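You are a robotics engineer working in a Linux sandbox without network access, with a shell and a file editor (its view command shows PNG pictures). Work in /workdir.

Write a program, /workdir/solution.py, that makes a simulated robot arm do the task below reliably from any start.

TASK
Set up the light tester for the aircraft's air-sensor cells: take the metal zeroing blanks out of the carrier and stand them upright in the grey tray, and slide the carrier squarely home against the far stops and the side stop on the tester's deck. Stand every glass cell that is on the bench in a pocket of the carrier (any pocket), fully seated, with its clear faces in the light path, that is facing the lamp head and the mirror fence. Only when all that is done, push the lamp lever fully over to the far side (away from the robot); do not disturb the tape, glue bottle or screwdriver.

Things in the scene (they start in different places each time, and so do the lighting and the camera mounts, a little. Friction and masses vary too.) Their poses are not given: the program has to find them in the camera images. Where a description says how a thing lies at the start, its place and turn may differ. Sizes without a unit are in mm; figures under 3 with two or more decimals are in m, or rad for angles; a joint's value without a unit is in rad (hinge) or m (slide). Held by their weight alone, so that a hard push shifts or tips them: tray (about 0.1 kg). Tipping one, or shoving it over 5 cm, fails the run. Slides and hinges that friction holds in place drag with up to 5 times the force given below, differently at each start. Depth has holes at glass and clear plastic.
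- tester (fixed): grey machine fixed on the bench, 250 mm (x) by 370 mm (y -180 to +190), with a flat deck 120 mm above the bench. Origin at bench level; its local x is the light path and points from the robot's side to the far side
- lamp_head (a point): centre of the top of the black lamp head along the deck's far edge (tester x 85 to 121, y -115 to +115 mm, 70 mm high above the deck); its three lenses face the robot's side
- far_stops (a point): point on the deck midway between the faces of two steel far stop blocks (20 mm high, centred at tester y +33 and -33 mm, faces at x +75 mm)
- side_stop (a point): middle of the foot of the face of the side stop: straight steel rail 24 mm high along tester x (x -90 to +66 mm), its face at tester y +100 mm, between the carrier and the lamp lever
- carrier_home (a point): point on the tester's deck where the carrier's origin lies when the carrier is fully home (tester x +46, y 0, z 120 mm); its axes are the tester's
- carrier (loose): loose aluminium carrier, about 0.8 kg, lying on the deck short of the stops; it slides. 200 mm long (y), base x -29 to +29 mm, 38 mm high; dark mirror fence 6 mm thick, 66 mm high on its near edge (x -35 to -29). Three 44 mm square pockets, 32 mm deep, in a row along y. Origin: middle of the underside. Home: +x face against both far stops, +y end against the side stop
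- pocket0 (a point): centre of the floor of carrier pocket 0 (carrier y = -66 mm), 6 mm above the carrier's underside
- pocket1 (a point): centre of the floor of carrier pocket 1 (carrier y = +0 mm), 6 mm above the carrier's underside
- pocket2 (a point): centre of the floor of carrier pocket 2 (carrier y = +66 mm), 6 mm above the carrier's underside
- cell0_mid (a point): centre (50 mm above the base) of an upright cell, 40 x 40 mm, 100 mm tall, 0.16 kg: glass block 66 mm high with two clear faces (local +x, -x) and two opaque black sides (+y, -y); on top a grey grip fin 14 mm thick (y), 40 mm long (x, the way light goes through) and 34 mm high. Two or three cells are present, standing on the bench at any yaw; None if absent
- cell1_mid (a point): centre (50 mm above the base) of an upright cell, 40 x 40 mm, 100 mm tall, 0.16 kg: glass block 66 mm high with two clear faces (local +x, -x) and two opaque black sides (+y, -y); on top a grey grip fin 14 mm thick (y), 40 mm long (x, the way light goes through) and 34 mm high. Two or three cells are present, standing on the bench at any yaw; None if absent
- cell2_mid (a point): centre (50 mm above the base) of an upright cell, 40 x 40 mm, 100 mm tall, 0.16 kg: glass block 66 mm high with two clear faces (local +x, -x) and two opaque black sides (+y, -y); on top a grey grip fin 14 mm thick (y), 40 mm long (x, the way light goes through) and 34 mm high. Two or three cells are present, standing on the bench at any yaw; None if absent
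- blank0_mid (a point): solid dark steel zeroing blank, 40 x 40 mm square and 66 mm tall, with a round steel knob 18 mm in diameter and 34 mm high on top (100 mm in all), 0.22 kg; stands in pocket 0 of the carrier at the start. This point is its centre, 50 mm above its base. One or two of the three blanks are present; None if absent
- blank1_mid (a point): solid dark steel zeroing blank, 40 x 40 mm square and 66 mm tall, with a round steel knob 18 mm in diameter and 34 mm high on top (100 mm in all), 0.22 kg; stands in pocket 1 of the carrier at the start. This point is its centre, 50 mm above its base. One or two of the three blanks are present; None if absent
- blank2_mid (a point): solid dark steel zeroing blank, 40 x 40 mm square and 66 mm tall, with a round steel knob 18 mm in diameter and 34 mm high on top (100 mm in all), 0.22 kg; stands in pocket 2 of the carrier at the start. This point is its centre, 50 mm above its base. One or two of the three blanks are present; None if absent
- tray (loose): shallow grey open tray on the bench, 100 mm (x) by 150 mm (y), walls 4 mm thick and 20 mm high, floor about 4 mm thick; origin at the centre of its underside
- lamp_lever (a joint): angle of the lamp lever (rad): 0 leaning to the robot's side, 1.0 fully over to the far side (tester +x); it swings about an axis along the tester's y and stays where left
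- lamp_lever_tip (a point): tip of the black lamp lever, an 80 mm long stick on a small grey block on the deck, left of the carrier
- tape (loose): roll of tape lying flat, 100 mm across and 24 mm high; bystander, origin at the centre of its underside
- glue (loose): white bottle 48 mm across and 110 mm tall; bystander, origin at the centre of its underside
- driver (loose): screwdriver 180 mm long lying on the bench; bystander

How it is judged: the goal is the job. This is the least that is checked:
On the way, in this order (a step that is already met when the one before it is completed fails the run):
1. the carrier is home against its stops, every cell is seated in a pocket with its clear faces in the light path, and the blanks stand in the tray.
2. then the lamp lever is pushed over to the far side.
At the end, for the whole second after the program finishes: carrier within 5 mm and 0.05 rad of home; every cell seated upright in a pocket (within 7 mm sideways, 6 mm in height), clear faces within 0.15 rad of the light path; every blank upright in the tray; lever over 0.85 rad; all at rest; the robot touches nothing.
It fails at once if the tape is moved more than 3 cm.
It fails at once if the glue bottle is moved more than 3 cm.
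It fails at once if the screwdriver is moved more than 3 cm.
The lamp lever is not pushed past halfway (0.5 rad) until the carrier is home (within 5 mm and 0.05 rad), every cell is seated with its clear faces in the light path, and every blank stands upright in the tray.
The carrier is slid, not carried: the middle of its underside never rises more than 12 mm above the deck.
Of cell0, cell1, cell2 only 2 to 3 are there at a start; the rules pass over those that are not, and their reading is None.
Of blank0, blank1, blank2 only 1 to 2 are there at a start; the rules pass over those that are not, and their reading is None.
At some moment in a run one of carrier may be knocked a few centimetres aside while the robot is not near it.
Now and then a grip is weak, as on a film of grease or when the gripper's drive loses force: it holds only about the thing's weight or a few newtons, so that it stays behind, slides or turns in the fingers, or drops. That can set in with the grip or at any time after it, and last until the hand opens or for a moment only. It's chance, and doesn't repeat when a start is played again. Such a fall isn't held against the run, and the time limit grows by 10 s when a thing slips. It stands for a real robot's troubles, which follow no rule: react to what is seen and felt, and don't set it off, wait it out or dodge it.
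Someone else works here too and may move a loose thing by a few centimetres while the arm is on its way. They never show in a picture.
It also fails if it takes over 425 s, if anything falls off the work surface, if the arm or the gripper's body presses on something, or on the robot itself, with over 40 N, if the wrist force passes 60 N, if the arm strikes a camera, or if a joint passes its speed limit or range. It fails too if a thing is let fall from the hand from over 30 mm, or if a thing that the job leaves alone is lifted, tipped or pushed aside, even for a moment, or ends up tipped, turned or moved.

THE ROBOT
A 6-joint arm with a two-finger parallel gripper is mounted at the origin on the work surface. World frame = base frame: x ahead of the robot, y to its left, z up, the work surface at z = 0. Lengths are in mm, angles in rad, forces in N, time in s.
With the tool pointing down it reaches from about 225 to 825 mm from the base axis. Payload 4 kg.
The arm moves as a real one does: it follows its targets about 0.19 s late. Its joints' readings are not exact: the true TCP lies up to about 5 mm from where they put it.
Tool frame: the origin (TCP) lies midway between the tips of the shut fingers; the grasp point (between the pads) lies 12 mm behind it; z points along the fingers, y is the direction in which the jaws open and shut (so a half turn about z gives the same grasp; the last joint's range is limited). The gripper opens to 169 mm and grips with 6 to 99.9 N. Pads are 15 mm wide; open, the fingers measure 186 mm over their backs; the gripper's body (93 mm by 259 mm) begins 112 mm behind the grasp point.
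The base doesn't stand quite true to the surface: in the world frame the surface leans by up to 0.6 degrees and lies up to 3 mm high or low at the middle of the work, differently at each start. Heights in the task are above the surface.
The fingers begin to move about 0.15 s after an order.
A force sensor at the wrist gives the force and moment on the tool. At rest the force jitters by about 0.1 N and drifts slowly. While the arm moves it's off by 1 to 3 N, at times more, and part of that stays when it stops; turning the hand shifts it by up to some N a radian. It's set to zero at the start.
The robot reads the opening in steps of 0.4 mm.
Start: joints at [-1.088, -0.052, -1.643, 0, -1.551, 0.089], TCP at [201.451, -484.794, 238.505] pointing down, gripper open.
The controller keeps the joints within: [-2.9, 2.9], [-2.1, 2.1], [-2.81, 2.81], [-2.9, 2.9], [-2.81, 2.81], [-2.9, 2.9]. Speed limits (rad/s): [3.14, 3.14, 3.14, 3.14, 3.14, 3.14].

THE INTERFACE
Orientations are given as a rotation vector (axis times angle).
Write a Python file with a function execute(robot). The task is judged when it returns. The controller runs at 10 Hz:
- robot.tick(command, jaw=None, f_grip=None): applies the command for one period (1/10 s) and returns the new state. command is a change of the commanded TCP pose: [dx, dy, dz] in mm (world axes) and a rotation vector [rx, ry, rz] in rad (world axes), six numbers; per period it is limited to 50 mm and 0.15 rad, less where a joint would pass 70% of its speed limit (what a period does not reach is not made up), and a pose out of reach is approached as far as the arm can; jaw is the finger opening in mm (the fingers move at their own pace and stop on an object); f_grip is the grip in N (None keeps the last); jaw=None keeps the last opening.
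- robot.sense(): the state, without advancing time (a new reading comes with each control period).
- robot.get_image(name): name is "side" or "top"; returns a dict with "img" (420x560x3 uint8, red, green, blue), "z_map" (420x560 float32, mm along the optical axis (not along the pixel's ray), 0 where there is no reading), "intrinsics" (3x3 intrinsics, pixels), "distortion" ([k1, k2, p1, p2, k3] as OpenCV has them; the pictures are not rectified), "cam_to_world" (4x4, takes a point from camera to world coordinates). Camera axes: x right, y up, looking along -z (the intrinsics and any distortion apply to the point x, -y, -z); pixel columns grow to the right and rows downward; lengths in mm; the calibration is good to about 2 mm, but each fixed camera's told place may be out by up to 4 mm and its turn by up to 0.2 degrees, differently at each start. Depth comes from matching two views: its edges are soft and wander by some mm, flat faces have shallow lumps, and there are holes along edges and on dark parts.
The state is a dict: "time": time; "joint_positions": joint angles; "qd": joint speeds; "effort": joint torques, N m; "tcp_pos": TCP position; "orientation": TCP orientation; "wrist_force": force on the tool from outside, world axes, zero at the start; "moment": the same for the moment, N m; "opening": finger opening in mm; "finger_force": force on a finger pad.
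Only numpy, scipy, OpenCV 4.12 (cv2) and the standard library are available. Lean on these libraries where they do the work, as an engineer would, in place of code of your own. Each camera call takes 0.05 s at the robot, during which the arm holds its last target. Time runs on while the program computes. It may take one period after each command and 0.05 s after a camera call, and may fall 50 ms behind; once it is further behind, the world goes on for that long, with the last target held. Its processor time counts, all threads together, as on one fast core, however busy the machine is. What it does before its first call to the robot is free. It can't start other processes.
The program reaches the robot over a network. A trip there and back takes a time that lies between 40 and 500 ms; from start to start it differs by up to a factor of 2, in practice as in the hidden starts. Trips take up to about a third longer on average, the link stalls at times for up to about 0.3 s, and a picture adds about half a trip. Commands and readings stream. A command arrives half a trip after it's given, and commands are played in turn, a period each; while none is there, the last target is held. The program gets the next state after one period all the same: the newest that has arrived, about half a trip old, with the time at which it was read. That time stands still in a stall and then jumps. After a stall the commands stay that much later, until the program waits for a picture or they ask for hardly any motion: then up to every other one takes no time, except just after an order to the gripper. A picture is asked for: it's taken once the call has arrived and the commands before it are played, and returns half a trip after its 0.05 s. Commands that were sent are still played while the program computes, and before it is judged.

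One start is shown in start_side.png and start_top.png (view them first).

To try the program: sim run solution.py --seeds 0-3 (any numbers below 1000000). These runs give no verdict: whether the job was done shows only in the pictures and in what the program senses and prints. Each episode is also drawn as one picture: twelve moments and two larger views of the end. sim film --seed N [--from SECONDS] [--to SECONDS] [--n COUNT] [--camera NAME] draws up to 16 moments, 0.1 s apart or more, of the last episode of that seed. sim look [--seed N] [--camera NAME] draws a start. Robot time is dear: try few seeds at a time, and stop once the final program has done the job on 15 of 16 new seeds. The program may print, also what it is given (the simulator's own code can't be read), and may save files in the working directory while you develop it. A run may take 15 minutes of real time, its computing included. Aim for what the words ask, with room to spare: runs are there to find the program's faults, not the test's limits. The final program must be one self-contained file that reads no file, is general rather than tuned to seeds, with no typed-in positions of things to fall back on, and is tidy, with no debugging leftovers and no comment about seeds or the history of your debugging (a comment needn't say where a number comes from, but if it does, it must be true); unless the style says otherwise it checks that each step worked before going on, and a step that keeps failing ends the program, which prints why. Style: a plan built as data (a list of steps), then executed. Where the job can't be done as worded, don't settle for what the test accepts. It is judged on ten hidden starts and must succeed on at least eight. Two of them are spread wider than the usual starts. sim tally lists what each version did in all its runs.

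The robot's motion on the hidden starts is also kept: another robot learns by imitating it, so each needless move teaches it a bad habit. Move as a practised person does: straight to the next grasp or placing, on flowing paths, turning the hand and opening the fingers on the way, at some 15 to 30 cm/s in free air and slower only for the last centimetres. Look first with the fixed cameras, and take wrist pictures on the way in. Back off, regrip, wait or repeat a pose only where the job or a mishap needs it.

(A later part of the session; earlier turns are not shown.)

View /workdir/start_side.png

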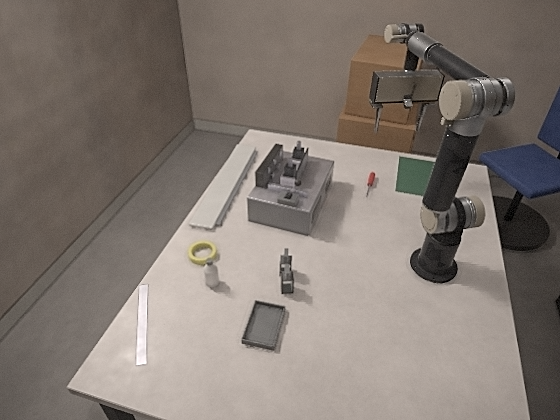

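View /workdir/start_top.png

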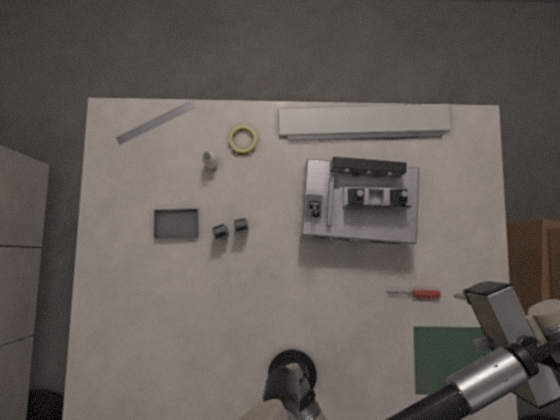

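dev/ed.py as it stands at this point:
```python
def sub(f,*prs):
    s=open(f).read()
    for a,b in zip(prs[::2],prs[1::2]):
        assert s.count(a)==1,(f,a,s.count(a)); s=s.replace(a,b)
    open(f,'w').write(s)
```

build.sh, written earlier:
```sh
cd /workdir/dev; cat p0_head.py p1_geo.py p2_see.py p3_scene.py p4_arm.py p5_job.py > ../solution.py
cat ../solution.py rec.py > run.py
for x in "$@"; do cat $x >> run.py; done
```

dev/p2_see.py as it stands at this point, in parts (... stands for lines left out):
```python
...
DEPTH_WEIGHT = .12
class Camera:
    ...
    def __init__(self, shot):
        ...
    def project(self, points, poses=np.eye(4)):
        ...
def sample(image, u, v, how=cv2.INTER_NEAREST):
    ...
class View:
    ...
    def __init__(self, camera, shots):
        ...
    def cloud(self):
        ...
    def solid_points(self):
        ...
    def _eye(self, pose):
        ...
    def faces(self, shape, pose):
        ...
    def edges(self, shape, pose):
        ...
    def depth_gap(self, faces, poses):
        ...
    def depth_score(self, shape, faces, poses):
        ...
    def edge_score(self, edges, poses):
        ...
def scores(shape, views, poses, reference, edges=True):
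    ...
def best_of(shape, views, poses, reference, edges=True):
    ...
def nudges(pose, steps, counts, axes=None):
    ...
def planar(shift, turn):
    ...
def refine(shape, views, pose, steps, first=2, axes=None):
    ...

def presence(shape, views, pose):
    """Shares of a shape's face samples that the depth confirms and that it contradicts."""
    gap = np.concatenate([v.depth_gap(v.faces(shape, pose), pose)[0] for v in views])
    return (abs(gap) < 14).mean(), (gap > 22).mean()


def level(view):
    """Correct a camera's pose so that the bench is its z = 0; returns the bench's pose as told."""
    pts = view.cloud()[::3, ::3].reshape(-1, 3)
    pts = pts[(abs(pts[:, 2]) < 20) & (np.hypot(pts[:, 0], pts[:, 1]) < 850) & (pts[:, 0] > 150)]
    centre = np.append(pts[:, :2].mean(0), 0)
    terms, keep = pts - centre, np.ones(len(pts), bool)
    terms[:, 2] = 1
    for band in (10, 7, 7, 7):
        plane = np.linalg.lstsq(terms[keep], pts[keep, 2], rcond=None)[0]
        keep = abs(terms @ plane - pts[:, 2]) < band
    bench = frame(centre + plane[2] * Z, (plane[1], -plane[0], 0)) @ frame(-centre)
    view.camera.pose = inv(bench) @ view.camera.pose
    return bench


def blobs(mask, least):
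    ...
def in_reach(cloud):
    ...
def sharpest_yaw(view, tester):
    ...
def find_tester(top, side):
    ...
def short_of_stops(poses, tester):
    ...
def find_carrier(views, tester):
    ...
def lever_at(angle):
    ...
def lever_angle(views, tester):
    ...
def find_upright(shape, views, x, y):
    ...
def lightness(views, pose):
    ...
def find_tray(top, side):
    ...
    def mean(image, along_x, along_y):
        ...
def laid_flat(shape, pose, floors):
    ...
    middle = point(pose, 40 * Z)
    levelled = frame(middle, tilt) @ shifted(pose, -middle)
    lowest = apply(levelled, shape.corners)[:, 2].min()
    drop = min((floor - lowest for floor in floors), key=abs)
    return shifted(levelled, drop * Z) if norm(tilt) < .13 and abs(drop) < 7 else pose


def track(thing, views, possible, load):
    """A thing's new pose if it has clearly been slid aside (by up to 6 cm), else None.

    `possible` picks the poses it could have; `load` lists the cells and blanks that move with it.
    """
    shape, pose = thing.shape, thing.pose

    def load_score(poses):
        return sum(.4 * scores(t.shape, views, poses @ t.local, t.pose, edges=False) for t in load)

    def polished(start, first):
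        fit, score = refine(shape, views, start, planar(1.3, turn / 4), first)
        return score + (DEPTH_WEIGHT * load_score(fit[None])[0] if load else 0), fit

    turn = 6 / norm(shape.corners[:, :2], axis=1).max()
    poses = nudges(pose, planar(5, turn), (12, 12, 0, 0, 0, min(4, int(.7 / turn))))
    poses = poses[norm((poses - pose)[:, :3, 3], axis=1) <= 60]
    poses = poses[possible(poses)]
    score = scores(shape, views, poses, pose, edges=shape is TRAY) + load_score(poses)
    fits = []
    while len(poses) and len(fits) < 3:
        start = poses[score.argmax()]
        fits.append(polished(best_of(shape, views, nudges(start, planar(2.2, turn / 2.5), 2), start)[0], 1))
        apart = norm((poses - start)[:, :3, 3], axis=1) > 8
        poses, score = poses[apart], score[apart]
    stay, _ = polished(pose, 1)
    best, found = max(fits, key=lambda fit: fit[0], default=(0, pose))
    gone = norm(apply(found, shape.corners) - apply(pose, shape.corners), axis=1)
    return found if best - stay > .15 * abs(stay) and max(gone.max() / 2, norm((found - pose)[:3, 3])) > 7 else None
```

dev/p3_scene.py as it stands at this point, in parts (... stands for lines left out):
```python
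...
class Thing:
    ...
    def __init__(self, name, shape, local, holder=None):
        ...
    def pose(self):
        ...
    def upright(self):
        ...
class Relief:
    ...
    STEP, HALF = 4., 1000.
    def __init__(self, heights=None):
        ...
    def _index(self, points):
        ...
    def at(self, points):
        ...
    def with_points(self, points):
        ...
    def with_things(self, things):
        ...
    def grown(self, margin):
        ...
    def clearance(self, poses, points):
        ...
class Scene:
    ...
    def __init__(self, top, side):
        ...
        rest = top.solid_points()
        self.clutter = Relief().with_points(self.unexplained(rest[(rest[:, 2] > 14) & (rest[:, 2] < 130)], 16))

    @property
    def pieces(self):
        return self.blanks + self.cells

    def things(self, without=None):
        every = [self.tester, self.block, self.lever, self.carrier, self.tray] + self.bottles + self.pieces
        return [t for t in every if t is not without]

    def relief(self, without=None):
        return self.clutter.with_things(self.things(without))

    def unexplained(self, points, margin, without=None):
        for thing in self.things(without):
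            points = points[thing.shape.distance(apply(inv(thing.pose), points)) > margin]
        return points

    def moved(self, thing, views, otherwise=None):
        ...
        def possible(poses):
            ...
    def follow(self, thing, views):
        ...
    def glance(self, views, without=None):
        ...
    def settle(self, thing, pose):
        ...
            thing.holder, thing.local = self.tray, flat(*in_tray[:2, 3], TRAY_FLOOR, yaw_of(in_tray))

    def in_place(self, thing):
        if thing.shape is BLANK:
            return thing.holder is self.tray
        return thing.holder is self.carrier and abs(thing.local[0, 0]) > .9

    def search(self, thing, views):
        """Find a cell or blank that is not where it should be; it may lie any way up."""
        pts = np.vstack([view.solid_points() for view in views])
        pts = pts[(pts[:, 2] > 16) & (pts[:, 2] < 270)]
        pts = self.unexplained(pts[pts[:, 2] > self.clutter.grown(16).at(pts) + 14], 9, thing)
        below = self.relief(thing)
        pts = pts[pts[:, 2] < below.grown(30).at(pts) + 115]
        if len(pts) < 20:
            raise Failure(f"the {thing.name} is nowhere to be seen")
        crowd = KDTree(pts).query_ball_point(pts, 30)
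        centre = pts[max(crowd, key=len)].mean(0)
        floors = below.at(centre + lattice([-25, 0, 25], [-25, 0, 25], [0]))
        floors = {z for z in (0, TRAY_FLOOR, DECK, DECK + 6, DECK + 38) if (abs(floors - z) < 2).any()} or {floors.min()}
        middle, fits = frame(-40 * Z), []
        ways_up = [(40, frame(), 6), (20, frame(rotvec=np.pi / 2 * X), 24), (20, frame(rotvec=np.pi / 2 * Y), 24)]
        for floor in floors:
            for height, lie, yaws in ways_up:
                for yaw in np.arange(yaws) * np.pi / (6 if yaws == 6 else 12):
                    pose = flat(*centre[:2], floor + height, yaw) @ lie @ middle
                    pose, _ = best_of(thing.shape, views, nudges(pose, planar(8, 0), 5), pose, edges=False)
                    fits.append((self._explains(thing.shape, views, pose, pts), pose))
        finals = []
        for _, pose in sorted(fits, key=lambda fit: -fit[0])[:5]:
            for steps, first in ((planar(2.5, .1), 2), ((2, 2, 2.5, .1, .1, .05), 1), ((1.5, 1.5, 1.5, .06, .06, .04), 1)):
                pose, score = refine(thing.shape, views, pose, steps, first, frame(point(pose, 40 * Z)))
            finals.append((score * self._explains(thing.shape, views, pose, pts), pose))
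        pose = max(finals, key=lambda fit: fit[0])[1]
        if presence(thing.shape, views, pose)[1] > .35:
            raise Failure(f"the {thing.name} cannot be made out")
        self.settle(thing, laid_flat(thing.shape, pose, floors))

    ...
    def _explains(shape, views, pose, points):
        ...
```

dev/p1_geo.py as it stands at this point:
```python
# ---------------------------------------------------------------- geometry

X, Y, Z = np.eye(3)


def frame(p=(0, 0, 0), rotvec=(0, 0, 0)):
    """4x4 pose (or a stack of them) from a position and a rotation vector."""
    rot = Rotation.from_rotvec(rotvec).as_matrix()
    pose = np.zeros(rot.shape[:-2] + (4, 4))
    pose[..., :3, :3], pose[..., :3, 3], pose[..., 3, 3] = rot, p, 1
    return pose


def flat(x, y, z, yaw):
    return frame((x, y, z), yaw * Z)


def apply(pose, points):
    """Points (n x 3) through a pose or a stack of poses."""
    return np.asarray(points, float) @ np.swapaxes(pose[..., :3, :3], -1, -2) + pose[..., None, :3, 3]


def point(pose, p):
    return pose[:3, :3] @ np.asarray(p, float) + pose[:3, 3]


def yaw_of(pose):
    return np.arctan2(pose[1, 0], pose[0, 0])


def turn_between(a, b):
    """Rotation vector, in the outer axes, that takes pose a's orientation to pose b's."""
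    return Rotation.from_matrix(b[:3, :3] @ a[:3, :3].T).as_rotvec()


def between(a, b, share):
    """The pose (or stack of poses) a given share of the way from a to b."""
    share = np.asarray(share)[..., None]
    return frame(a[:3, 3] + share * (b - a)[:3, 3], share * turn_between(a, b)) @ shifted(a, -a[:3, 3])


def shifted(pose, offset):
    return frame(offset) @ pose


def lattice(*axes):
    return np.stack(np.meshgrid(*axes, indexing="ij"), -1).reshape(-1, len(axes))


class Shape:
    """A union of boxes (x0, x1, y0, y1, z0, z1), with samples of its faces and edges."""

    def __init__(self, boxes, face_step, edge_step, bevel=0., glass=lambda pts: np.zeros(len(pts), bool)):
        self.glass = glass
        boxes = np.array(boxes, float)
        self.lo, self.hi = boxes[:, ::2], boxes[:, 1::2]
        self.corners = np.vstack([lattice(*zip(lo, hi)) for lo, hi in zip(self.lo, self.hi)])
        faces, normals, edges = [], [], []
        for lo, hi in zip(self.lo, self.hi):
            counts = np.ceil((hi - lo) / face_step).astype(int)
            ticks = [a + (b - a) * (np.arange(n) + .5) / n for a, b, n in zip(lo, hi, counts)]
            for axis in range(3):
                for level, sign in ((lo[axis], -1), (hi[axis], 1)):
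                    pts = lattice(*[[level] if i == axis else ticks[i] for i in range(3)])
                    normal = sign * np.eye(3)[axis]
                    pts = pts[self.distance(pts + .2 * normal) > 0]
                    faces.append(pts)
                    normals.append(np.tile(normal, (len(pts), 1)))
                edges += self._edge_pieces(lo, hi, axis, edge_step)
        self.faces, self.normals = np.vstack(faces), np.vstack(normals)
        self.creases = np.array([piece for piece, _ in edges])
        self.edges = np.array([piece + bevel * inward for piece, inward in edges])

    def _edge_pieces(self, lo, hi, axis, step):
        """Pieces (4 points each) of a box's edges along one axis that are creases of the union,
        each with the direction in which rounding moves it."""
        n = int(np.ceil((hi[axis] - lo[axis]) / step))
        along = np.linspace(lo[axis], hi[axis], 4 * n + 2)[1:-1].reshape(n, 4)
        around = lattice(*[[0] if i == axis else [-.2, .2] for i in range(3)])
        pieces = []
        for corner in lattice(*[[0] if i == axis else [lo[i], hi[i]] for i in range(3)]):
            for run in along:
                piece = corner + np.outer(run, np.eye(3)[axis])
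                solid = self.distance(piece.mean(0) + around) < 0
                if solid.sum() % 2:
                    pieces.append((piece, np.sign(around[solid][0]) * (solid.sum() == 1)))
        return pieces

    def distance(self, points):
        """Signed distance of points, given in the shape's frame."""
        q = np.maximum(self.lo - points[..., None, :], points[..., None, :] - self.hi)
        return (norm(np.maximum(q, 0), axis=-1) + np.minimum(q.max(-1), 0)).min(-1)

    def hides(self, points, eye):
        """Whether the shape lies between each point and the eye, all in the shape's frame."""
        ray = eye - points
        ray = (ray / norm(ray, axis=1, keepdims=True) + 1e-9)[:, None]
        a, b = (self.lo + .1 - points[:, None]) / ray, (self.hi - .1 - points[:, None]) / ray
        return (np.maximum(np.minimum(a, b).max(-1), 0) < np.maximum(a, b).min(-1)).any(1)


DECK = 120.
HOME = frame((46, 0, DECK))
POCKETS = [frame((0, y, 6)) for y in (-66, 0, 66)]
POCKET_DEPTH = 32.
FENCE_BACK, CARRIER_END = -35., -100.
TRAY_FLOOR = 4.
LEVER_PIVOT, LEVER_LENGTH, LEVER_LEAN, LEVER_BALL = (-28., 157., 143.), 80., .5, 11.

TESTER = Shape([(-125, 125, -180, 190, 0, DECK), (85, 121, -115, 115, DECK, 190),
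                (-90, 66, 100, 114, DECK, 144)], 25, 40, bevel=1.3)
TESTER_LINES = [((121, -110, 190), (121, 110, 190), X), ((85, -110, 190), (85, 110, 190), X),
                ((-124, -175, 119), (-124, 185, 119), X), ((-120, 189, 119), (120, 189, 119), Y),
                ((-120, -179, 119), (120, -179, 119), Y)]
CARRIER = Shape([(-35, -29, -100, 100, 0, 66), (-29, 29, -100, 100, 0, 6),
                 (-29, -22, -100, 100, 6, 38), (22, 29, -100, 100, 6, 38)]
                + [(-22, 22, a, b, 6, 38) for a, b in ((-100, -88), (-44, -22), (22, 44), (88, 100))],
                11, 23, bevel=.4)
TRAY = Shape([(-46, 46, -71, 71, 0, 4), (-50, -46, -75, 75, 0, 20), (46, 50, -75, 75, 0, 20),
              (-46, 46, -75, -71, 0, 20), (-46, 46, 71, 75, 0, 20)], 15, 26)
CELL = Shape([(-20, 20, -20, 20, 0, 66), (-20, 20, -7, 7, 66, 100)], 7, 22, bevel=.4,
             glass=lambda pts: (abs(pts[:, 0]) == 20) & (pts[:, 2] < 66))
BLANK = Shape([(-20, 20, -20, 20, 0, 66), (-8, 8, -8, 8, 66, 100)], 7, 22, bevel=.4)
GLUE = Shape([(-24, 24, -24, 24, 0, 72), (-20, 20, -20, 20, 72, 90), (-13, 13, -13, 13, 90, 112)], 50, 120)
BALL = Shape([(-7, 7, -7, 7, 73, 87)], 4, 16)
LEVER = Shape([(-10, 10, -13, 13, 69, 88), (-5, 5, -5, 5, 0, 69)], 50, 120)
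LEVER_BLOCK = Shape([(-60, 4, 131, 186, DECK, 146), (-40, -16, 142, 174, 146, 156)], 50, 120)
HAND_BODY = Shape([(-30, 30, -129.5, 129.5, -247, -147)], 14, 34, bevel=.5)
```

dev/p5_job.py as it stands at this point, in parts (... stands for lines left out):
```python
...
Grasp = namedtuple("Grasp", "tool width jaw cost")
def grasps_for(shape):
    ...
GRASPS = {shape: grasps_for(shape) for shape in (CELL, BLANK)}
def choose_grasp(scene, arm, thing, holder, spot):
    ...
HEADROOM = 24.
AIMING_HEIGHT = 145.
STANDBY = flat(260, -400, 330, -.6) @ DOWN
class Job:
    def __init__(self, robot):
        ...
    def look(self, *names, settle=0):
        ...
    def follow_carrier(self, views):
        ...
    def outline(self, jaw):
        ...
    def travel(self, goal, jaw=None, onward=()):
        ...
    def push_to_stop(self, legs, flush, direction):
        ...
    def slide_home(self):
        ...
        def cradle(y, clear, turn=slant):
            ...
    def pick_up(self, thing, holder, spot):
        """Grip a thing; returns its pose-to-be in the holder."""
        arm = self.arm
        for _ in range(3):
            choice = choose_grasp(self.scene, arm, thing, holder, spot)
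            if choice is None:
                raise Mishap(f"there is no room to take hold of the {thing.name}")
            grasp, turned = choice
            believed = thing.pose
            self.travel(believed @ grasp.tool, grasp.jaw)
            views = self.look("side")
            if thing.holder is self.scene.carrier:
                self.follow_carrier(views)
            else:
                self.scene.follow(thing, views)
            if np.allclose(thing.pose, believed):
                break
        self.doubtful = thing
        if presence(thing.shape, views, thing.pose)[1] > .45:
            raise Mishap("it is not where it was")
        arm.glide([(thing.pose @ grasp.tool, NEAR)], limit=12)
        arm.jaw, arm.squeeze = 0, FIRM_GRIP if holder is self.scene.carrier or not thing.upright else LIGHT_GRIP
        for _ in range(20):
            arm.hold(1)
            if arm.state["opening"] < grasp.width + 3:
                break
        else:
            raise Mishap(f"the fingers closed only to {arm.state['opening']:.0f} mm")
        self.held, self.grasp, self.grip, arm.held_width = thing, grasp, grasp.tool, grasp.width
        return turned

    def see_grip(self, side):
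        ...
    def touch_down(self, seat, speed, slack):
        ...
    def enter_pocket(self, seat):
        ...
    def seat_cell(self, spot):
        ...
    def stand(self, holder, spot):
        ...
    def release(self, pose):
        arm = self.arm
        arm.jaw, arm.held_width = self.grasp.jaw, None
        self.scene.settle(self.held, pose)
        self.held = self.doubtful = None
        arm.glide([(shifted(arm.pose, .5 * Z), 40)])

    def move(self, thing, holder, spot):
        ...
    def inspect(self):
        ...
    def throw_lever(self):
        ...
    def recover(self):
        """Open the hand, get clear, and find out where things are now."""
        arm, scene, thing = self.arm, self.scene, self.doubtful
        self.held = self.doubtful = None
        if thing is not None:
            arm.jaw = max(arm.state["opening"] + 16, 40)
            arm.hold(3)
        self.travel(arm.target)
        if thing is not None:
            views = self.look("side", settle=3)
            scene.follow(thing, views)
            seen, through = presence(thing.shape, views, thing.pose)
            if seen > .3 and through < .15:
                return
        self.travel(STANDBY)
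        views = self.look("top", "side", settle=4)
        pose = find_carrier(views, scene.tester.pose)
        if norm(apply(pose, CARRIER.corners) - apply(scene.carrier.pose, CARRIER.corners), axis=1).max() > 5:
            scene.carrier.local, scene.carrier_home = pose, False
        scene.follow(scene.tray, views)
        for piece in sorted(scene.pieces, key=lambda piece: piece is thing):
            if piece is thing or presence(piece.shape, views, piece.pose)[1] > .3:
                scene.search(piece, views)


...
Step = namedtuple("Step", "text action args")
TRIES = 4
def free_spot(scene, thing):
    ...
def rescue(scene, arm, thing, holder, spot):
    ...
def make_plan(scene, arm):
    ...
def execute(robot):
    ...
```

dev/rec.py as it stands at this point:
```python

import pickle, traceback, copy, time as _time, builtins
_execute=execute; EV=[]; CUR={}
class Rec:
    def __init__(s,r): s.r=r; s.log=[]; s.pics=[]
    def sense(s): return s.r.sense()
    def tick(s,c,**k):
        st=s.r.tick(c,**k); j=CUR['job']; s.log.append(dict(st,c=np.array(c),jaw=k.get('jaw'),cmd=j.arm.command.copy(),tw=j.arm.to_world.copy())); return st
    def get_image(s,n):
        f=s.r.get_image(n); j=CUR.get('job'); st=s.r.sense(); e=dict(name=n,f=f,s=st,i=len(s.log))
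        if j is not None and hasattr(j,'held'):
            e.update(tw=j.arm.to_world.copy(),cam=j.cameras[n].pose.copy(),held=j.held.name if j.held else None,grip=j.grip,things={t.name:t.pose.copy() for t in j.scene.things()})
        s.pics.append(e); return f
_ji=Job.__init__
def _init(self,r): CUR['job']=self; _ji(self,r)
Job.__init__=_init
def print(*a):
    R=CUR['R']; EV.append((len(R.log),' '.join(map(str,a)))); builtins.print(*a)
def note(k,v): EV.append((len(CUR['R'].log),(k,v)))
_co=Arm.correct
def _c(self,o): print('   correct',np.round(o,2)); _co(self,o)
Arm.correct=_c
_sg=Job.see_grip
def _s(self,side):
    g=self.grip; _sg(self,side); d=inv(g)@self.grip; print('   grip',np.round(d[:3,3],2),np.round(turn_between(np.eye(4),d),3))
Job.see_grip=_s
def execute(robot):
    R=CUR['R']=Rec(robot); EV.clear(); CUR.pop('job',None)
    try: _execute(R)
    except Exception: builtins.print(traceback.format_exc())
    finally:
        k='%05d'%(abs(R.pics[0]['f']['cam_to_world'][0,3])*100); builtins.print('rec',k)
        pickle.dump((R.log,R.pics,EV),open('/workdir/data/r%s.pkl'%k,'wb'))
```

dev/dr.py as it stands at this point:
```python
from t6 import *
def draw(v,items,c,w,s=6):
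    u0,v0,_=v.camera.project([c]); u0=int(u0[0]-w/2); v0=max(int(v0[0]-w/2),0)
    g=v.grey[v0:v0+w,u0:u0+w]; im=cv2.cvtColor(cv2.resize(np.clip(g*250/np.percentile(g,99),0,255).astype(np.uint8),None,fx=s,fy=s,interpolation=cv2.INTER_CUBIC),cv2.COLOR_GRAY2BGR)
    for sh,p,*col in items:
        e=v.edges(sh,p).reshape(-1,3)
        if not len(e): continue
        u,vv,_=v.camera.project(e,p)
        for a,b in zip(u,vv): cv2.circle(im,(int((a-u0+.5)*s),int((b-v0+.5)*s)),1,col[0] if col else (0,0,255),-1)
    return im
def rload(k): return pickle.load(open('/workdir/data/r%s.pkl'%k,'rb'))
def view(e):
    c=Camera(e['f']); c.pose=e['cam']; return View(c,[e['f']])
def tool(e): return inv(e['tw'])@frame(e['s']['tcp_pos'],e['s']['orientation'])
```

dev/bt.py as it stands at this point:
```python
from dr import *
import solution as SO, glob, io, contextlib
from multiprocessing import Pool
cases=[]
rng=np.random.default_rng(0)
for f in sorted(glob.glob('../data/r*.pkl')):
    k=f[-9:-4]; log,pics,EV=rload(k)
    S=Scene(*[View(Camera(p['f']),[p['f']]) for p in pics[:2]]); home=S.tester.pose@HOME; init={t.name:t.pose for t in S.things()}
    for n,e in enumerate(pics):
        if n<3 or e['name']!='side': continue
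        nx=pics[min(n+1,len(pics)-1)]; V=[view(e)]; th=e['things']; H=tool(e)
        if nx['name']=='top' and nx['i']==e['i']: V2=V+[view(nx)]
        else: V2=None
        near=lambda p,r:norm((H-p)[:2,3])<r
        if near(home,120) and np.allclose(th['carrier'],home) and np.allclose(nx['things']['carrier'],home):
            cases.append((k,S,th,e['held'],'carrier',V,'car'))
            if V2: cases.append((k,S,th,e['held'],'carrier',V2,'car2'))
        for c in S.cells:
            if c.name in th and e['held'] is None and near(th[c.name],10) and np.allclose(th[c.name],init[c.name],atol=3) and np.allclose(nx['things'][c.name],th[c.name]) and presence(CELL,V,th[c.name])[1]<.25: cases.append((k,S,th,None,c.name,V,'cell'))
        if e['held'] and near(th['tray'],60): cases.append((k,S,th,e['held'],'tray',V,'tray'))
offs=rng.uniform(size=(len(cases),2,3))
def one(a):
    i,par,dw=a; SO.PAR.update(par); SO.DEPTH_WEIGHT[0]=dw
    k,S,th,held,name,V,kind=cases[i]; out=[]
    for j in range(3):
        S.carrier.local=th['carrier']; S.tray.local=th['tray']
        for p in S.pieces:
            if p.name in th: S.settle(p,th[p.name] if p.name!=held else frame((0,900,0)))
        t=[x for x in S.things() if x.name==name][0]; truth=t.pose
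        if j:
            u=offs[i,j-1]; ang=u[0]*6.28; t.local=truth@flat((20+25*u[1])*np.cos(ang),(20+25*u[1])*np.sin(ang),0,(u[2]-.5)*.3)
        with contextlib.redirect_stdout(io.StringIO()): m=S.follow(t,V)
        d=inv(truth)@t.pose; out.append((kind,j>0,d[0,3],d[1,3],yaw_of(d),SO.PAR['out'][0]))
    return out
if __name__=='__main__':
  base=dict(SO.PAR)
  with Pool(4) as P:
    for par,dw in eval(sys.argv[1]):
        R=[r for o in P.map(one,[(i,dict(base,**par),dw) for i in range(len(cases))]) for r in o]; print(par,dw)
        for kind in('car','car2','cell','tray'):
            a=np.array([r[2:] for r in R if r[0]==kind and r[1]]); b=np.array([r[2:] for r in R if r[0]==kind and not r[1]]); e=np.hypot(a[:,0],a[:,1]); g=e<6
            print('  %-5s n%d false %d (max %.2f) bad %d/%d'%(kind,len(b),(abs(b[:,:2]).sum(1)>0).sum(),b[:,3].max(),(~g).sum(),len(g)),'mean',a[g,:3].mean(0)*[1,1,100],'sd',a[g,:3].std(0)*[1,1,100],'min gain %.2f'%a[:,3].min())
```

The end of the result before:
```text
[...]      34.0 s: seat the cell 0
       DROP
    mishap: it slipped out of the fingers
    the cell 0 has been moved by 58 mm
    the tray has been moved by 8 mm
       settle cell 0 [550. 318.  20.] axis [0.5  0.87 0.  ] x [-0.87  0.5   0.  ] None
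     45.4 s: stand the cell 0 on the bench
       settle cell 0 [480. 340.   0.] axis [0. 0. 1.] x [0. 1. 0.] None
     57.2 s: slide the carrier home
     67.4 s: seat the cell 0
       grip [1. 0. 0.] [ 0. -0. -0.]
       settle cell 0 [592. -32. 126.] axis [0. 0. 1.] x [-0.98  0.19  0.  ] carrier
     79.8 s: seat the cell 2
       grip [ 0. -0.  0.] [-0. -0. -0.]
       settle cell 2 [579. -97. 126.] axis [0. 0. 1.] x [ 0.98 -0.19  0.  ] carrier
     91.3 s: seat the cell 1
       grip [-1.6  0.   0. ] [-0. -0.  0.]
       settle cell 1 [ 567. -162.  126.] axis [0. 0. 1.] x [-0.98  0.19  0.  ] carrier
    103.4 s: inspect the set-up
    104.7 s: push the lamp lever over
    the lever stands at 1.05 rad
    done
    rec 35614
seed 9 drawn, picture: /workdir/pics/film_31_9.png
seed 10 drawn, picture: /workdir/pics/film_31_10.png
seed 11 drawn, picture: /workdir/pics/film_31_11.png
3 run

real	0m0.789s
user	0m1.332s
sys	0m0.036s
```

```bash
cd /workdir; rm data/r39945.pkl; sim film --seed 10 --from 15 --to 62 --n 16 --camera side; sim film --seed 10 --from 112 --to 135 --n 12 --camera side
```

View /workdir/pics/film_31_10.png

```text
picture: /workdir/pics/part_0_10.png
picture: /workdir/pics/part_1_10.png
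```

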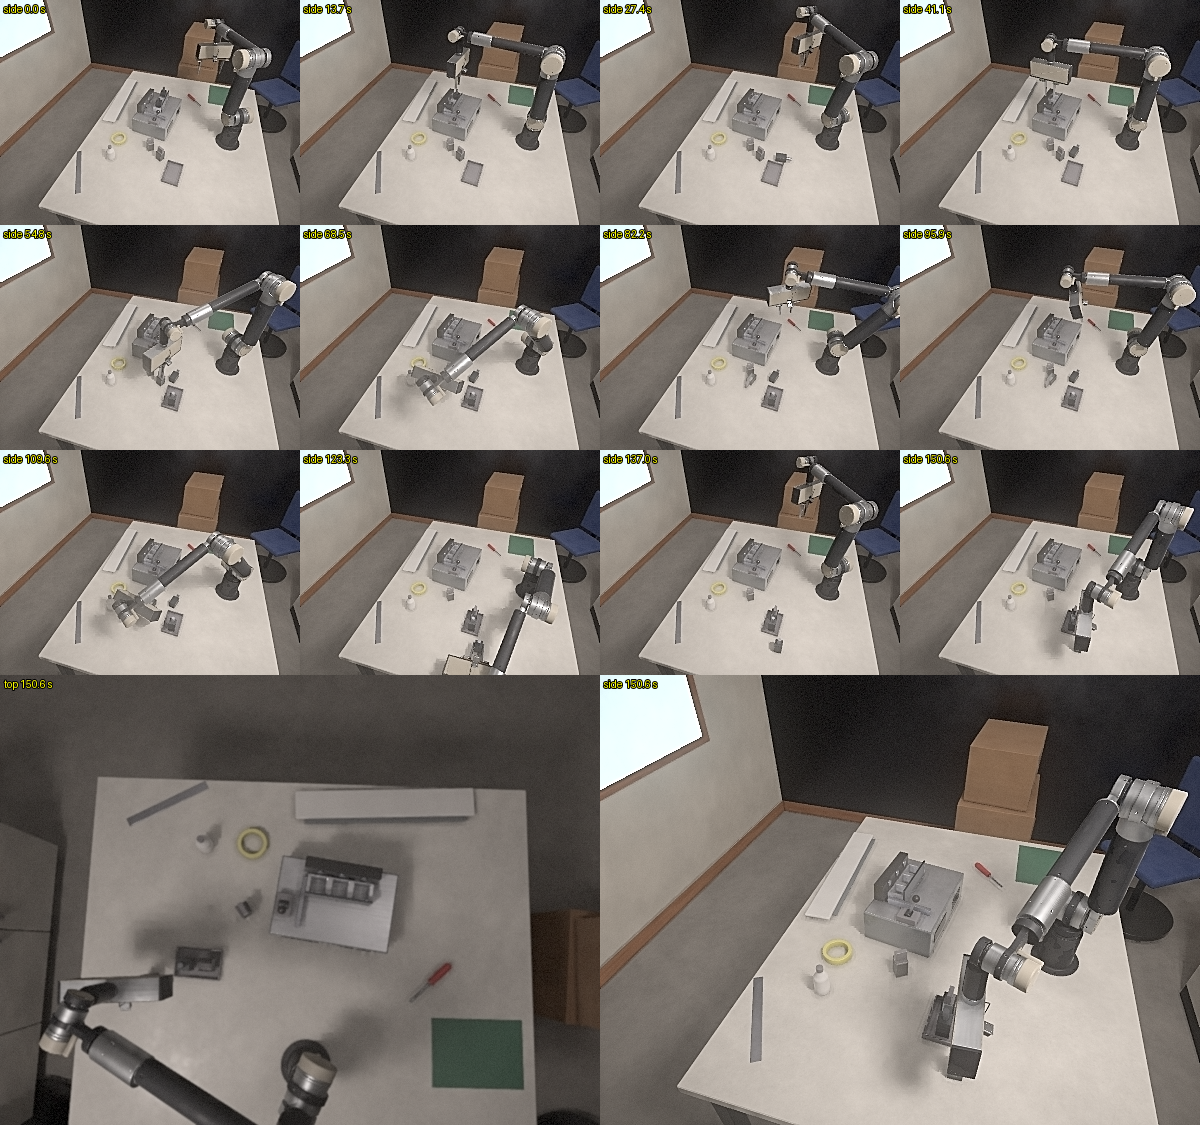

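```bash
cd /workdir/dev; python3 - <<'E'
from ed import sub
sub('p2_see.py','''    stay, _ = polished(pose, 1)
    best, found = max(fits, key=lambda fit: fit[0], default=(0, pose))
''','''    stay, still = polished(pose, 1)
    best, found = max(fits, key=lambda fit: fit[0], default=(0, pose))
''','''    return found if best - stay > .15 * abs(stay) and max(gone.max() / 2, norm((found - pose)[:3, 3])) > 7 else None
''','''    if best - stay < .15 * abs(stay) or max(gone.max() / 2, norm((found - pose)[:3, 3])) < 7:
        return None
    (count_then, crisp_then), (count_now, crisp_now) = (crispness(shape, views, p) for p in (still, found))
    faded = count_then > .5 * count_now and crisp_now > 1.25 * crisp_then
    return found if faded or presence(shape, views, pose)[1] > .16 else None
''','''def level(view)''','''def crispness(shape, views, pose):
    """How many of a shape's edge pieces are open to view, and their mean score."""
    seen = [(view, edges) for view in views if len(edges := view.edges(shape, pose))]
    count = sum(len(edges) for _, edges in seen)
    return count, sum(view.edge_score(edges, pose)[0] for view, edges in seen) / max(count, 1)


def level(view)''',
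'''def track(''','''def fit_fallen(shape, views, points, floors):
    """Fit a cell or blank, any way up, to a heap of points above one of the floors; returns (merit, pose)."""
    def explained(pose):
        near = np.exp(-(shape.distance(apply(inv(pose), points)) / 7) ** 2).sum()
        return near * (1 - presence(shape, views, pose)[1]) ** 2

    ways_up = [(40, frame(), yaw) for yaw in np.arange(6) * np.pi / 6]
    ways_up += [(20, frame(rotvec=np.pi / 2 * axis), yaw) for axis in (X, Y) for yaw in np.arange(18) * np.pi / 9]
    starts = [flat(*points.mean(0)[:2], floor + height, yaw) @ lie @ frame(-40 * Z)
              for floor in floors for height, lie, yaw in ways_up]
    rough = [best_of(shape, views, nudges(pose, planar(8, 0), 4), pose, edges=False)[0] for pose in starts]
    fits = []
    for pose in sorted(rough, key=explained)[-5:]:
        for steps, first in ((planar(2.5, .1), 2), ((2, 2, 3, .12, .12, .05), 1)):
            pose, score = refine(shape, views, pose, steps, first, frame(point(pose, 40 * Z)))
        fits.append((score * explained(pose), pose))
    return max(fits, key=lambda fit: fit[0])


def track(''')
s=open('p3_scene.py').read()
a=s.index('    def search')
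s=s[:a]+'''    def search(self, lost, views):
        """Find the cells and blanks that are not where they should be, among the points nothing else explains."""
        pts = np.vstack([view.solid_points() for view in views])
        pts = pts[(pts[:, 2] > 16) & (pts[:, 2] < 270)]
        pts = pts[pts[:, 2] > self.clutter.grown(16).at(pts) + 14]
        while lost:
            below = self.relief(*lost)
            pts = self.unexplained(pts[pts[:, 2] < below.grown(30).at(pts) + 115], 9, *lost)
            if len(pts) < 20:
                raise Failure(f"the {lost[0].name} is nowhere to be seen")
            tree = KDTree(pts)
            centre = pts[tree.query_ball_point(pts, 30, return_length=True).argmax()]
            heap = pts[tree.query_ball_point(centre, 65)]
            around = below.at(heap.mean(0) + lattice([-25, 0, 25], [-25, 0, 25], [0]))
            floors = [z for z in FLOORS if (abs(around - z) < 2).any()] or [around.min()]
            fits = {shape: fit_fallen(shape, views, heap, floors) for shape in (CELL, BLANK)
                    if any(thing.shape is shape for thing in lost)}
            shape = max(fits, key=lambda shape: fits[shape][0])
            pose = laid_flat(shape, fits[shape][1], floors)
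            thing = min((t for t in lost if t.shape is shape), key=lambda t: norm((t.pose - pose)[:3, 3]))
            if presence(shape, views, pose)[1] > .35:
                raise Failure(f"the {thing.name} cannot be made out")
            self.settle(thing, pose)
            lost = [t for t in lost if t is not thing]


'''
s=s.replace('def things(self, without=None)','def things(self, *without)').replace('if t is not without]','if t not in without]').replace('def relief(self, without=None)','def relief(self, *without)').replace('self.things(without)','self.things(*without)').replace('margin, without=None)','margin, *without)')
open('p3_scene.py','w').write(s)
sub('p1_geo.py','TRAY_FLOOR = 4.\n','TRAY_FLOOR = 4.\nFLOORS = (0, TRAY_FLOOR, DECK, DECK + 6, DECK + 38)\n')
sub('p5_job.py','''            scene.follow(thing, views)
            seen, through = presence(thing.shape, views, thing.pose)
            if seen > .3 and through < .15:
                return
''','''            pose = thing.pose if thing.holder else scene.moved(thing, views, thing.pose)
            if not thing.holder:
                pose, _ = refine(thing.shape, views, pose, planar(1.5, .05), 3)
            seen, through = presence(thing.shape, views, pose)
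            if seen > .3 and through < .15:
                return scene.settle(thing, pose)
''','''        for piece in sorted(scene.pieces, key=lambda piece: piece is thing):
            if piece is thing or presence(piece.shape, views, piece.pose)[1] > .3:
                scene.search(piece, views)
''','''        scene.search([p for p in scene.pieces if p is thing or presence(p.shape, views, p.pose)[1] > .3], views)
''')
sub('rec.py',"e=dict(name=n,f=f,","e=dict(name=n,f=dict(f,z_map=f['z_map'].astype(np.float16) if len(s.pics)>1 else f['z_map']),","R.pics,EV)","R.pics[:48],EV)")
sub('dr.py',"def rload(k): return pickle.load(open('/workdir/data/r%s.pkl'%k,'rb'))","def rload(k):\n    r=pickle.load(open('/workdir/data/r%s.pkl'%k,'rb'))\n    for p in r[1]: p['f']['z_map']=p['f']['z_map'].astype(np.float32)\n    return r")
sub('bt.py',"SO.PAR.update(par); SO.DEPTH_WEIGHT[0]=dw","","SO.PAR['out'][0]","float(m)","base=dict(SO.PAR)","base={}","(abs(b[:,:2]).sum(1)>0).sum()","b[:,3].sum()","'min gain %.2f'%a[:,3].min()","'missed',(a[:,3]==0).sum()")
E
sh build.sh drop.py; OMP_NUM_THREADS=1 OPENBLAS_NUM_THREADS=1 python3 bt.py "[({},.12)]"
cat > drop.py <<'E'

_tk=Arm.tick
def _tick(self,pose):
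    j=CUR['job']
    if j.held is not None and self.held_width:
        kind=j.held.name[0]; n=CUR.setdefault('n',{}); z=pose[2,3]; L=inv(j.scene.tester.pose)@pose; u=CUR['u']
        want={'b':(L[1,3]>u[0]),'c':(z>190 and L[1,3]<u[1])}[kind]
        if want and kind not in n: n[kind]=1; self.jaw=30; print('   DROP',L[:3,3].round())
    _tk(self,pose)
    if j.held is not None and self.held_width and self.jaw==30 and self.state['opening']>26: self.jaw=0
Arm.tick=_tick
_ex2=execute
def execute(r):
    CUR['n']={}; g=np.random.default_rng(); CUR['u']=(g.uniform(60,380),g.uniform(70,260)); _ex2(r)
_se=Scene.settle
def _set(self,t,p): _se(self,t,p); print('   settle',t.name,(inv(self.tester.pose)@p)[:3,3].round(),'axis',p[:3,2].round(2),'x',p[:3,0].round(2),t.holder and t.holder.name)
Scene.settle=_set
E
sh build.sh drop.py; cd ..; sim run dev/run.py --seeds 12-14 | grep -v -e correct -e grip
```

```text
seed 12: ran (51.98 s, 1.51 s of it while the program computed)
  peaks (forces smoothed over 0.04 s; joint_speed as a share of its limit): {'wrist_N': 22.51, 'joint_speed': 0.49}; upsets: ['carrier knocked at 15.8 s']
  printed:
      1.0 s: slide the carrier home
     11.6 s: stand the blank 0 in the tray
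       DROP [-48.  80. 325.]
    mishap: it slipped out of the fingers
       settle blank 0 [-89.  86. 140.] axis [-0.09 -1.   -0.  ] x [ 1.   -0.09  0.  ] None
     22.8 s: stand the blank 0 in the tray
    mishap: it slipped out of the fingers
       settle blank 0 [-95.  81. 140.] axis [-0.01 -1.   -0.  ] x [ 1.   -0.01  0.  ] None
     30.1 s: stand the blank 0 in the tray
       settle blank 0 [-257.  403.    4.] axis [0. 0. 1.] x [ 0.99 -0.14  0.  ] tray
     37.7 s: seat the cell 1
       DROP [ 40.  76. 349.]
    the cell 1 has shifted in the fingers
    the cell 1: it is not seen in the fingers
    mishap: it slipped out of the fingers
    Traceback (most recent call last):
      File "/workdir/dev/run.py", line 1314, in execute
        step.action(job, *step.args)
        ~~~~~~~~~~~^^^^^^^^^^^^^^^^^
      File "/workdir/dev/run.py", line 1167, in move
        return self.seat_cell(turned)
               ~~~~~~~~~~~~~~^^^^^^^^
      File "/workdir/dev/run.py", line 1126, in seat_cell
      File "/workdir/dev/run.py", line 973, in travel
        self.arm.glide([(poses[0], 1.3 * NEAR), *((pose, CRUISE) for pose in poses[1:]), *onward], 25, jaw)
        ~~~~~~~~~~~~~~^^^^^^^^^^^^^^^^^^^^^^^^^^^^^^^^^^^^^^^^^^^^^^^^^^^^^^^^^^^^^^^^^^^^^^^^^^^^^^^^^^^^^
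      File "/workdir/dev/run.py", line 829, in glide
        self.tick(pose)
        ~~~~~~~~~^^^^^^
      File "/workdir/dev/run.py", line 1368, in _tick
        _tk(self,pose)
        ~~~^^^^^^^^^^^
      File "/workdir/dev/run.py", line 789, in tick
        raise Mishap("it slipped out of the fingers")
    program.Mishap: it slipped out of the fingers
    
    During handling of the above exception, another exception occurred:
    
    Traceback (most recent call last):
      File "/workdir/dev/run.py", line 1355, in execute
        try: _execute(R)
             ~~~~~~~~^^^
      File "/workdir/dev/run.py", line 1322, in execute
        job.recover()
        ~~~~~~~~~~~^^
      File "/workdir/dev/run.py", line 1232, in recover
        views = self.look("top", "side", settle=4)
      File "/workdir/dev/run.py", line 939, in look
        self.scene.glance(views, self.held)
        ~~~~~~~~~~~~~~~~~^^^^^^^^^^^^^^^^^^
      File "/workdir/dev/run.py", line 644, in glance
        self.follow(cell, views)
        ~~~~~~~~~~~^^^^^^^^^^^^^
      File "/workdir/dev/run.py", line 633, in follow
        pose = self.moved(thing, views)
      File "/workdir/dev/run.py", line 627, in moved
        pose = track(thing, views, possible, [t for t in self.pieces if t.holder is thing])
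      File "/workdir/dev/run.py", line 507, in track
        (count_then, crisp_then), (count_now, crisp_now) = (crispness(shape, views, p) for p in (still, found))
        ^^^^^^^^^^^^^^^^^^^^^^^^^^^^^^^^^^^^^^^^^^^^^^^^
      File "/workdir/dev/run.py", line 507, in <genexpr>
        (count_then, crisp_then), (count_now, crisp_now) = (crispness(shape, views, p) for p in (still, found))
                                                            ~~~~~~~~~^^^^^^^^^^^^^^^^^
      File "/workdir/dev/run.py", line 302, in crispness
        return count, sum(view.edge_score(edges, pose)[0] for view, edges in seen) / max(count, 1)
                      ~~~^^^^^^^^^^^^^^^^^^^^^^^^^^^^^^^^^^^^^^^^^^^^^^^^^^^^^^^^^
      File "/workdir/dev/run.py", line 302, in <genexpr>
        return count, sum(view.edge_score(edges, pose)[0] for view, edges in seen) / max(count, 1)
                          ~~~~~~~~~~~~~~~^^^^^^^^^^^^^
      File "/workdir/dev/run.py", line 251, in edge_score
        slope = sample(self.slope, u, v, cv2.INTER_CUBIC).reshape(len(u), -1, 4, 2).mean(2)
                ~~~~~~~~~~~~~~~~~~~~~~~~~~~~~~~~~~~~~~~~~~~~~~~~~^^^^^^^^^^^^^^^^^^
    ValueError: cannot reshape array of size 152 into shape (76,newaxis,4,2)
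    
    rec 36514
seed 13: ran (24.83 s, 0.53 s of it while the program computed)
  peaks (forces smoothed over 0.04 s; joint_speed as a share of its limit): {'wrist_N': 29.18, 'joint_speed': 0.3}; upsets: ['cell0 was moved 32 mm at 16.4 s']
  printed:
      0.9 s: slide the carrier home
     11.0 s: stand the blank 1 in the tray
       DROP [-76. 317. 242.]
    mishap: it slipped out of the fingers
    Traceback (most recent call last):
      File "/workdir/dev/run.py", line 1314, in execute
        step.action(job, *step.args)
        ~~~~~~~~~~~^^^^^^^^^^^^^^^^^
      File "/workdir/dev/run.py", line 1165, in move
        return self.stand(holder, turned)
               ~~~~~~~~~~^^^^^^^^^^^^^^^^
      File "/workdir/dev/run.py", line 1144, in stand
      File "/workdir/dev/run.py", line 973, in travel
        self.arm.glide([(poses[0], 1.3 * NEAR), *((pose, CRUISE) for pose in poses[1:]), *onward], 25, jaw)
        ~~~~~~~~~~~~~~^^^^^^^^^^^^^^^^^^^^^^^^^^^^^^^^^^^^^^^^^^^^^^^^^^^^^^^^^^^^^^^^^^^^^^^^^^^^^^^^^^^^^
      File "/workdir/dev/run.py", line 829, in glide
        self.tick(pose)
        ~~~~~~~~~^^^^^^
      File "/workdir/dev/run.py", line 1368, in _tick
        _tk(self,pose)
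        ~~~^^^^^^^^^^^
      File "/workdir/dev/run.py", line 789, in tick
        raise Mishap("it slipped out of the fingers")
    program.Mishap: it slipped out of the fingers
    
    During handling of the above exception, another exception occurred:
    
    Traceback (most recent call last):
      File "/workdir/dev/run.py", line 1355, in execute
        try: _execute(R)
             ~~~~~~~~^^^
      File "/workdir/dev/run.py", line 1322, in execute
        job.recover()
        ~~~~~~~~~~~^^
      File "/workdir/dev/run.py", line 1232, in recover
        views = self.look("top", "side", settle=4)
      File "/workdir/dev/run.py", line 939, in look
        self.scene.glance(views, self.held)
        ~~~~~~~~~~~~~~~~~^^^^^^^^^^^^^^^^^^
      File "/workdir/dev/run.py", line 644, in glance
        self.follow(cell, views)
        ~~~~~~~~~~~^^^^^^^^^^^^^
      File "/workdir/dev/run.py", line 633, in follow
        pose = self.moved(thing, views)
      File "/workdir/dev/run.py", line 627, in moved
        pose = track(thing, views, possible, [t for t in self.pieces if t.holder is thing])
      File "/workdir/dev/run.py", line 507, in track
        (count_then, crisp_then), (count_now, crisp_now) = (crispness(shape, views, p) for p in (still, found))
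        ^^^^^^^^^^^^^^^^^^^^^^^^^^^^^^^^^^^^^^^^^^^^^^^^
      File "/workdir/dev/run.py", line 507, in <genexpr>
        (count_then, crisp_then), (count_now, crisp_now) = (crispness(shape, views, p) for p in (still, found))
                                                            ~~~~~~~~~^^^^^^^^^^^^^^^^^
      File "/workdir/dev/run.py", line 302, in crispness
        return count, sum(view.edge_score(edges, pose)[0] for view, edges in seen) / max(count, 1)
                      ~~~^^^^^^^^^^^^^^^^^^^^^^^^^^^^^^^^^^^^^^^^^^^^^^^^^^^^^^^^^
      File "/workdir/dev/run.py", line 302, in <genexpr>
        return count, sum(view.edge_score(edges, pose)[0] for view, edges in seen) / max(count, 1)
                          ~~~~~~~~~~~~~~~^^^^^^^^^^^^^
      File "/workdir/dev/run.py", line 251, in edge_score
        slope = sample(self.slope, u, v, cv2.INTER_CUBIC).reshape(len(u), -1, 4, 2).mean(2)
                ~~~~~~~~~~~~~~~~~~~~~~~~~~~~~~~~~~~~~~~~~~~~~~~~~^^^^^^^^^^^^^^^^^^
    ValueError: cannot reshape array of size 144 into shape (72,newaxis,4,2)
    
    rec 39572
seed 14: ran (29.02 s, 1.24 s of it while the program computed)
  peaks (forces smoothed over 0.04 s; joint_speed as a share of its limit): {'wrist_N': 23.36, 'joint_speed': 0.45}; upsets: ['carrier knocked at 21.6 s']
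  printed:
      0.9 s: slide the carrier home
     10.5 s: stand the blank 0 in the tray
       DROP [ 61. 356. 216.]
    mishap: it slipped out of the fingers
       settle blank 0 [ 56. 369.  20.] axis [-0.16  0.99  0.  ] x [ 0.  0. -1.] None
     23.2 s: stand the blank 0 in the tray
    Traceback (most recent call last):
      File "/workdir/dev/run.py", line 1355, in execute
        try: _execute(R)
             ~~~~~~~~^^^
      File "/workdir/dev/run.py", line 1314, in execute
        step.action(job, *step.args)
        ~~~~~~~~~~~^^^^^^^^^^^^^^^^^
      File "/workdir/dev/run.py", line 1161, in move
        turned = self.pick_up(thing, holder, spot)
      File "/workdir/dev/run.py", line 1047, in pick_up
        self.scene.follow(thing, views)
        ~~~~~~~~~~~~~~~~~^^^^^^^^^^^^^^
      File "/workdir/dev/run.py", line 633, in follow
        pose = self.moved(thing, views)
      File "/workdir/dev/run.py", line 627, in moved
        pose = track(thing, views, possible, [t for t in self.pieces if t.holder is thing])
      File "/workdir/dev/run.py", line 507, in track
        (count_then, crisp_then), (count_now, crisp_now) = (crispness(shape, views, p) for p in (still, found))
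        ^^^^^^^^^^^^^^^^^^^^^^^^^^^^^^^^^^^^^^^^^^^^^^^^
      File "/workdir/dev/run.py", line 507, in <genexpr>
        (count_then, crisp_then), (count_now, crisp_now) = (crispness(shape, views, p) for p in (still, found))
                                                            ~~~~~~~~~^^^^^^^^^^^^^^^^^
      File "/workdir/dev/run.py", line 302, in crispness
        return count, sum(view.edge_score(edges, pose)[0] for view, edges in seen) / max(count, 1)
                      ~~~^^^^^^^^^^^^^^^^^^^^^^^^^^^^^^^^^^^^^^^^^^^^^^^^^^^^^^^^^
      File "/workdir/dev/run.py", line 302, in <genexpr>
        return count, sum(view.edge_score(edges, pose)[0] for view, edges in seen) / max(count, 1)
                          ~~~~~~~~~~~~~~~^^^^^^^^^^^^^
      File "/workdir/dev/run.py", line 251, in edge_score
        slope = sample(self.slope, u, v, cv2.INTER_CUBIC).reshape(len(u), -1, 4, 2).mean(2)
                ~~~~~~~~~~~~~~~~~~~~~~~~~~~~~~~~~~~~~~~~~~~~~~~~~^^^^^^^^^^^^^^^^^^
    ValueError: cannot reshape array of size 40 into shape (20,newaxis,4,2)
    
    rec 37859
seed 12 drawn, picture: /workdir/pics/film_34_12.png
seed 13 drawn, picture: /workdir/pics/film_34_13.png
seed 14 drawn, picture: /workdir/pics/film_34_14.png
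3 run
multiprocessing.pool.RemoteTraceback: 
"""
Traceback (most recent call last):
  File "/workdir/dev/bt.py", line 32, in one
    with contextlib.redirect_stdout(io.StringIO()): m=S.follow(t,V)
                                                      ~~~~~~~~^^^^^
  File "/workdir/solution.py", line 633, in follow
    pose = self.moved(thing, views)
  File "/workdir/solution.py", line 627, in moved
    pose = track(thing, views, possible, [t for t in self.pieces if t.holder is thing])
  File "/workdir/solution.py", line 507, in track
    (count_then, crisp_then), (count_now, crisp_now) = (crispness(shape, views, p) for p in (still, found))
    ^^^^^^^^^^^^^^^^^^^^^^^^^^^^^^^^^^^^^^^^^^^^^^^^
  File "/workdir/solution.py", line 507, in <genexpr>
    (count_then, crisp_then), (count_now, crisp_now) = (crispness(shape, views, p) for p in (still, found))
                                                        ~~~~~~~~~^^^^^^^^^^^^^^^^^
  File "/workdir/solution.py", line 302, in crispness
    return count, sum(view.edge_score(edges, pose)[0] for view, edges in seen) / max(count, 1)
                  ~~~^^^^^^^^^^^^^^^^^^^^^^^^^^^^^^^^^^^^^^^^^^^^^^^^^^^^^^^^^
  File "/workdir/solution.py", line 302, in <genexpr>
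    return count, sum(view.edge_score(edges, pose)[0] for view, edges in seen) / max(count, 1)
                      ~~~~~~~~~~~~~~~^^^^^^^^^^^^^
  File "/workdir/solution.py", line 251, in edge_score
    slope = sample(self.slope, u, v, cv2.INTER_CUBIC).reshape(len(u), -1, 4, 2).mean(2)
            ~~~~~~~~~~~~~~~~~~~~~~~~~~~~~~~~~~~~~~~~~~~~~~~~~^^^^^^^^^^^^^^^^^^
ValueError: cannot reshape array of size 248 into shape (124,newaxis,4,2)
"""

The above exception was the direct cause of the following exception:

Traceback (most recent call last):
  File "/workdir/dev/bt.py", line 39, in <module>
    R=[r for o in P.map(one,[(i,dict(base,**par),dw) for i in range(len(cases))]) for r in o]; print(par,dw)
                  ~~~~~^^^^^^^^^^^^^^^^^^^^^^^^^^^^^^^^^^^^^^^^^^^^^^^^^^^^^^^^^^
ValueError: cannot reshape array of size 248 into shape (124,newaxis,4,2)
```

```bash
cd /workdir/dev; python3 - <<'E'
from ed import sub
sub('p2_see.py','view.edge_score(edges, pose)[0]','view.edge_score(edges, pose[None])[0]')
sub('p5_job.py','self.scene.glance(views, self.held)','self.scene.glance(views, self.doubtful)',
'        self.held = self.doubtful = None\n        if thing is not None:\n            arm.jaw','        self.held = None\n        if thing is not None:\n            arm.jaw',
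'                job.recover()\n','                job.recover()\n                job.doubtful = None\n')
E
sh build.sh drop.py; mkdir -p ../old; mv ../data/r36514.pkl ../data/r39572.pkl ../data/r37859.pkl ../data/r37174.pkl ../data/r35614.pkl ../old; OMP_NUM_THREADS=1 OPENBLAS_NUM_THREADS=1 python3 bt.py "[({},.12)]" 2>&1 | tail -8
```

```text
{} 0.12
  car   n43 false 0 (max 0.00) bad 25/86 mean [ 1.26 -0.59  0.73] sd [1.94 2.43 1.87] missed 15
  car2  n8 false 0 (max 0.00) bad 3/16 mean [0.87 0.02 0.69] sd [1.4  1.76 2.58] missed 3
  cell  n23 false 0 (max 0.00) bad 0/46 mean [ 0.3  -0.3   0.34] sd [1.03 1.38 3.65] missed 0
  tray  n14 false 0 (max 0.00) bad 0/28 mean [-0.71  0.13  0.02] sd [2.4  1.55 0.95] missed 0
```

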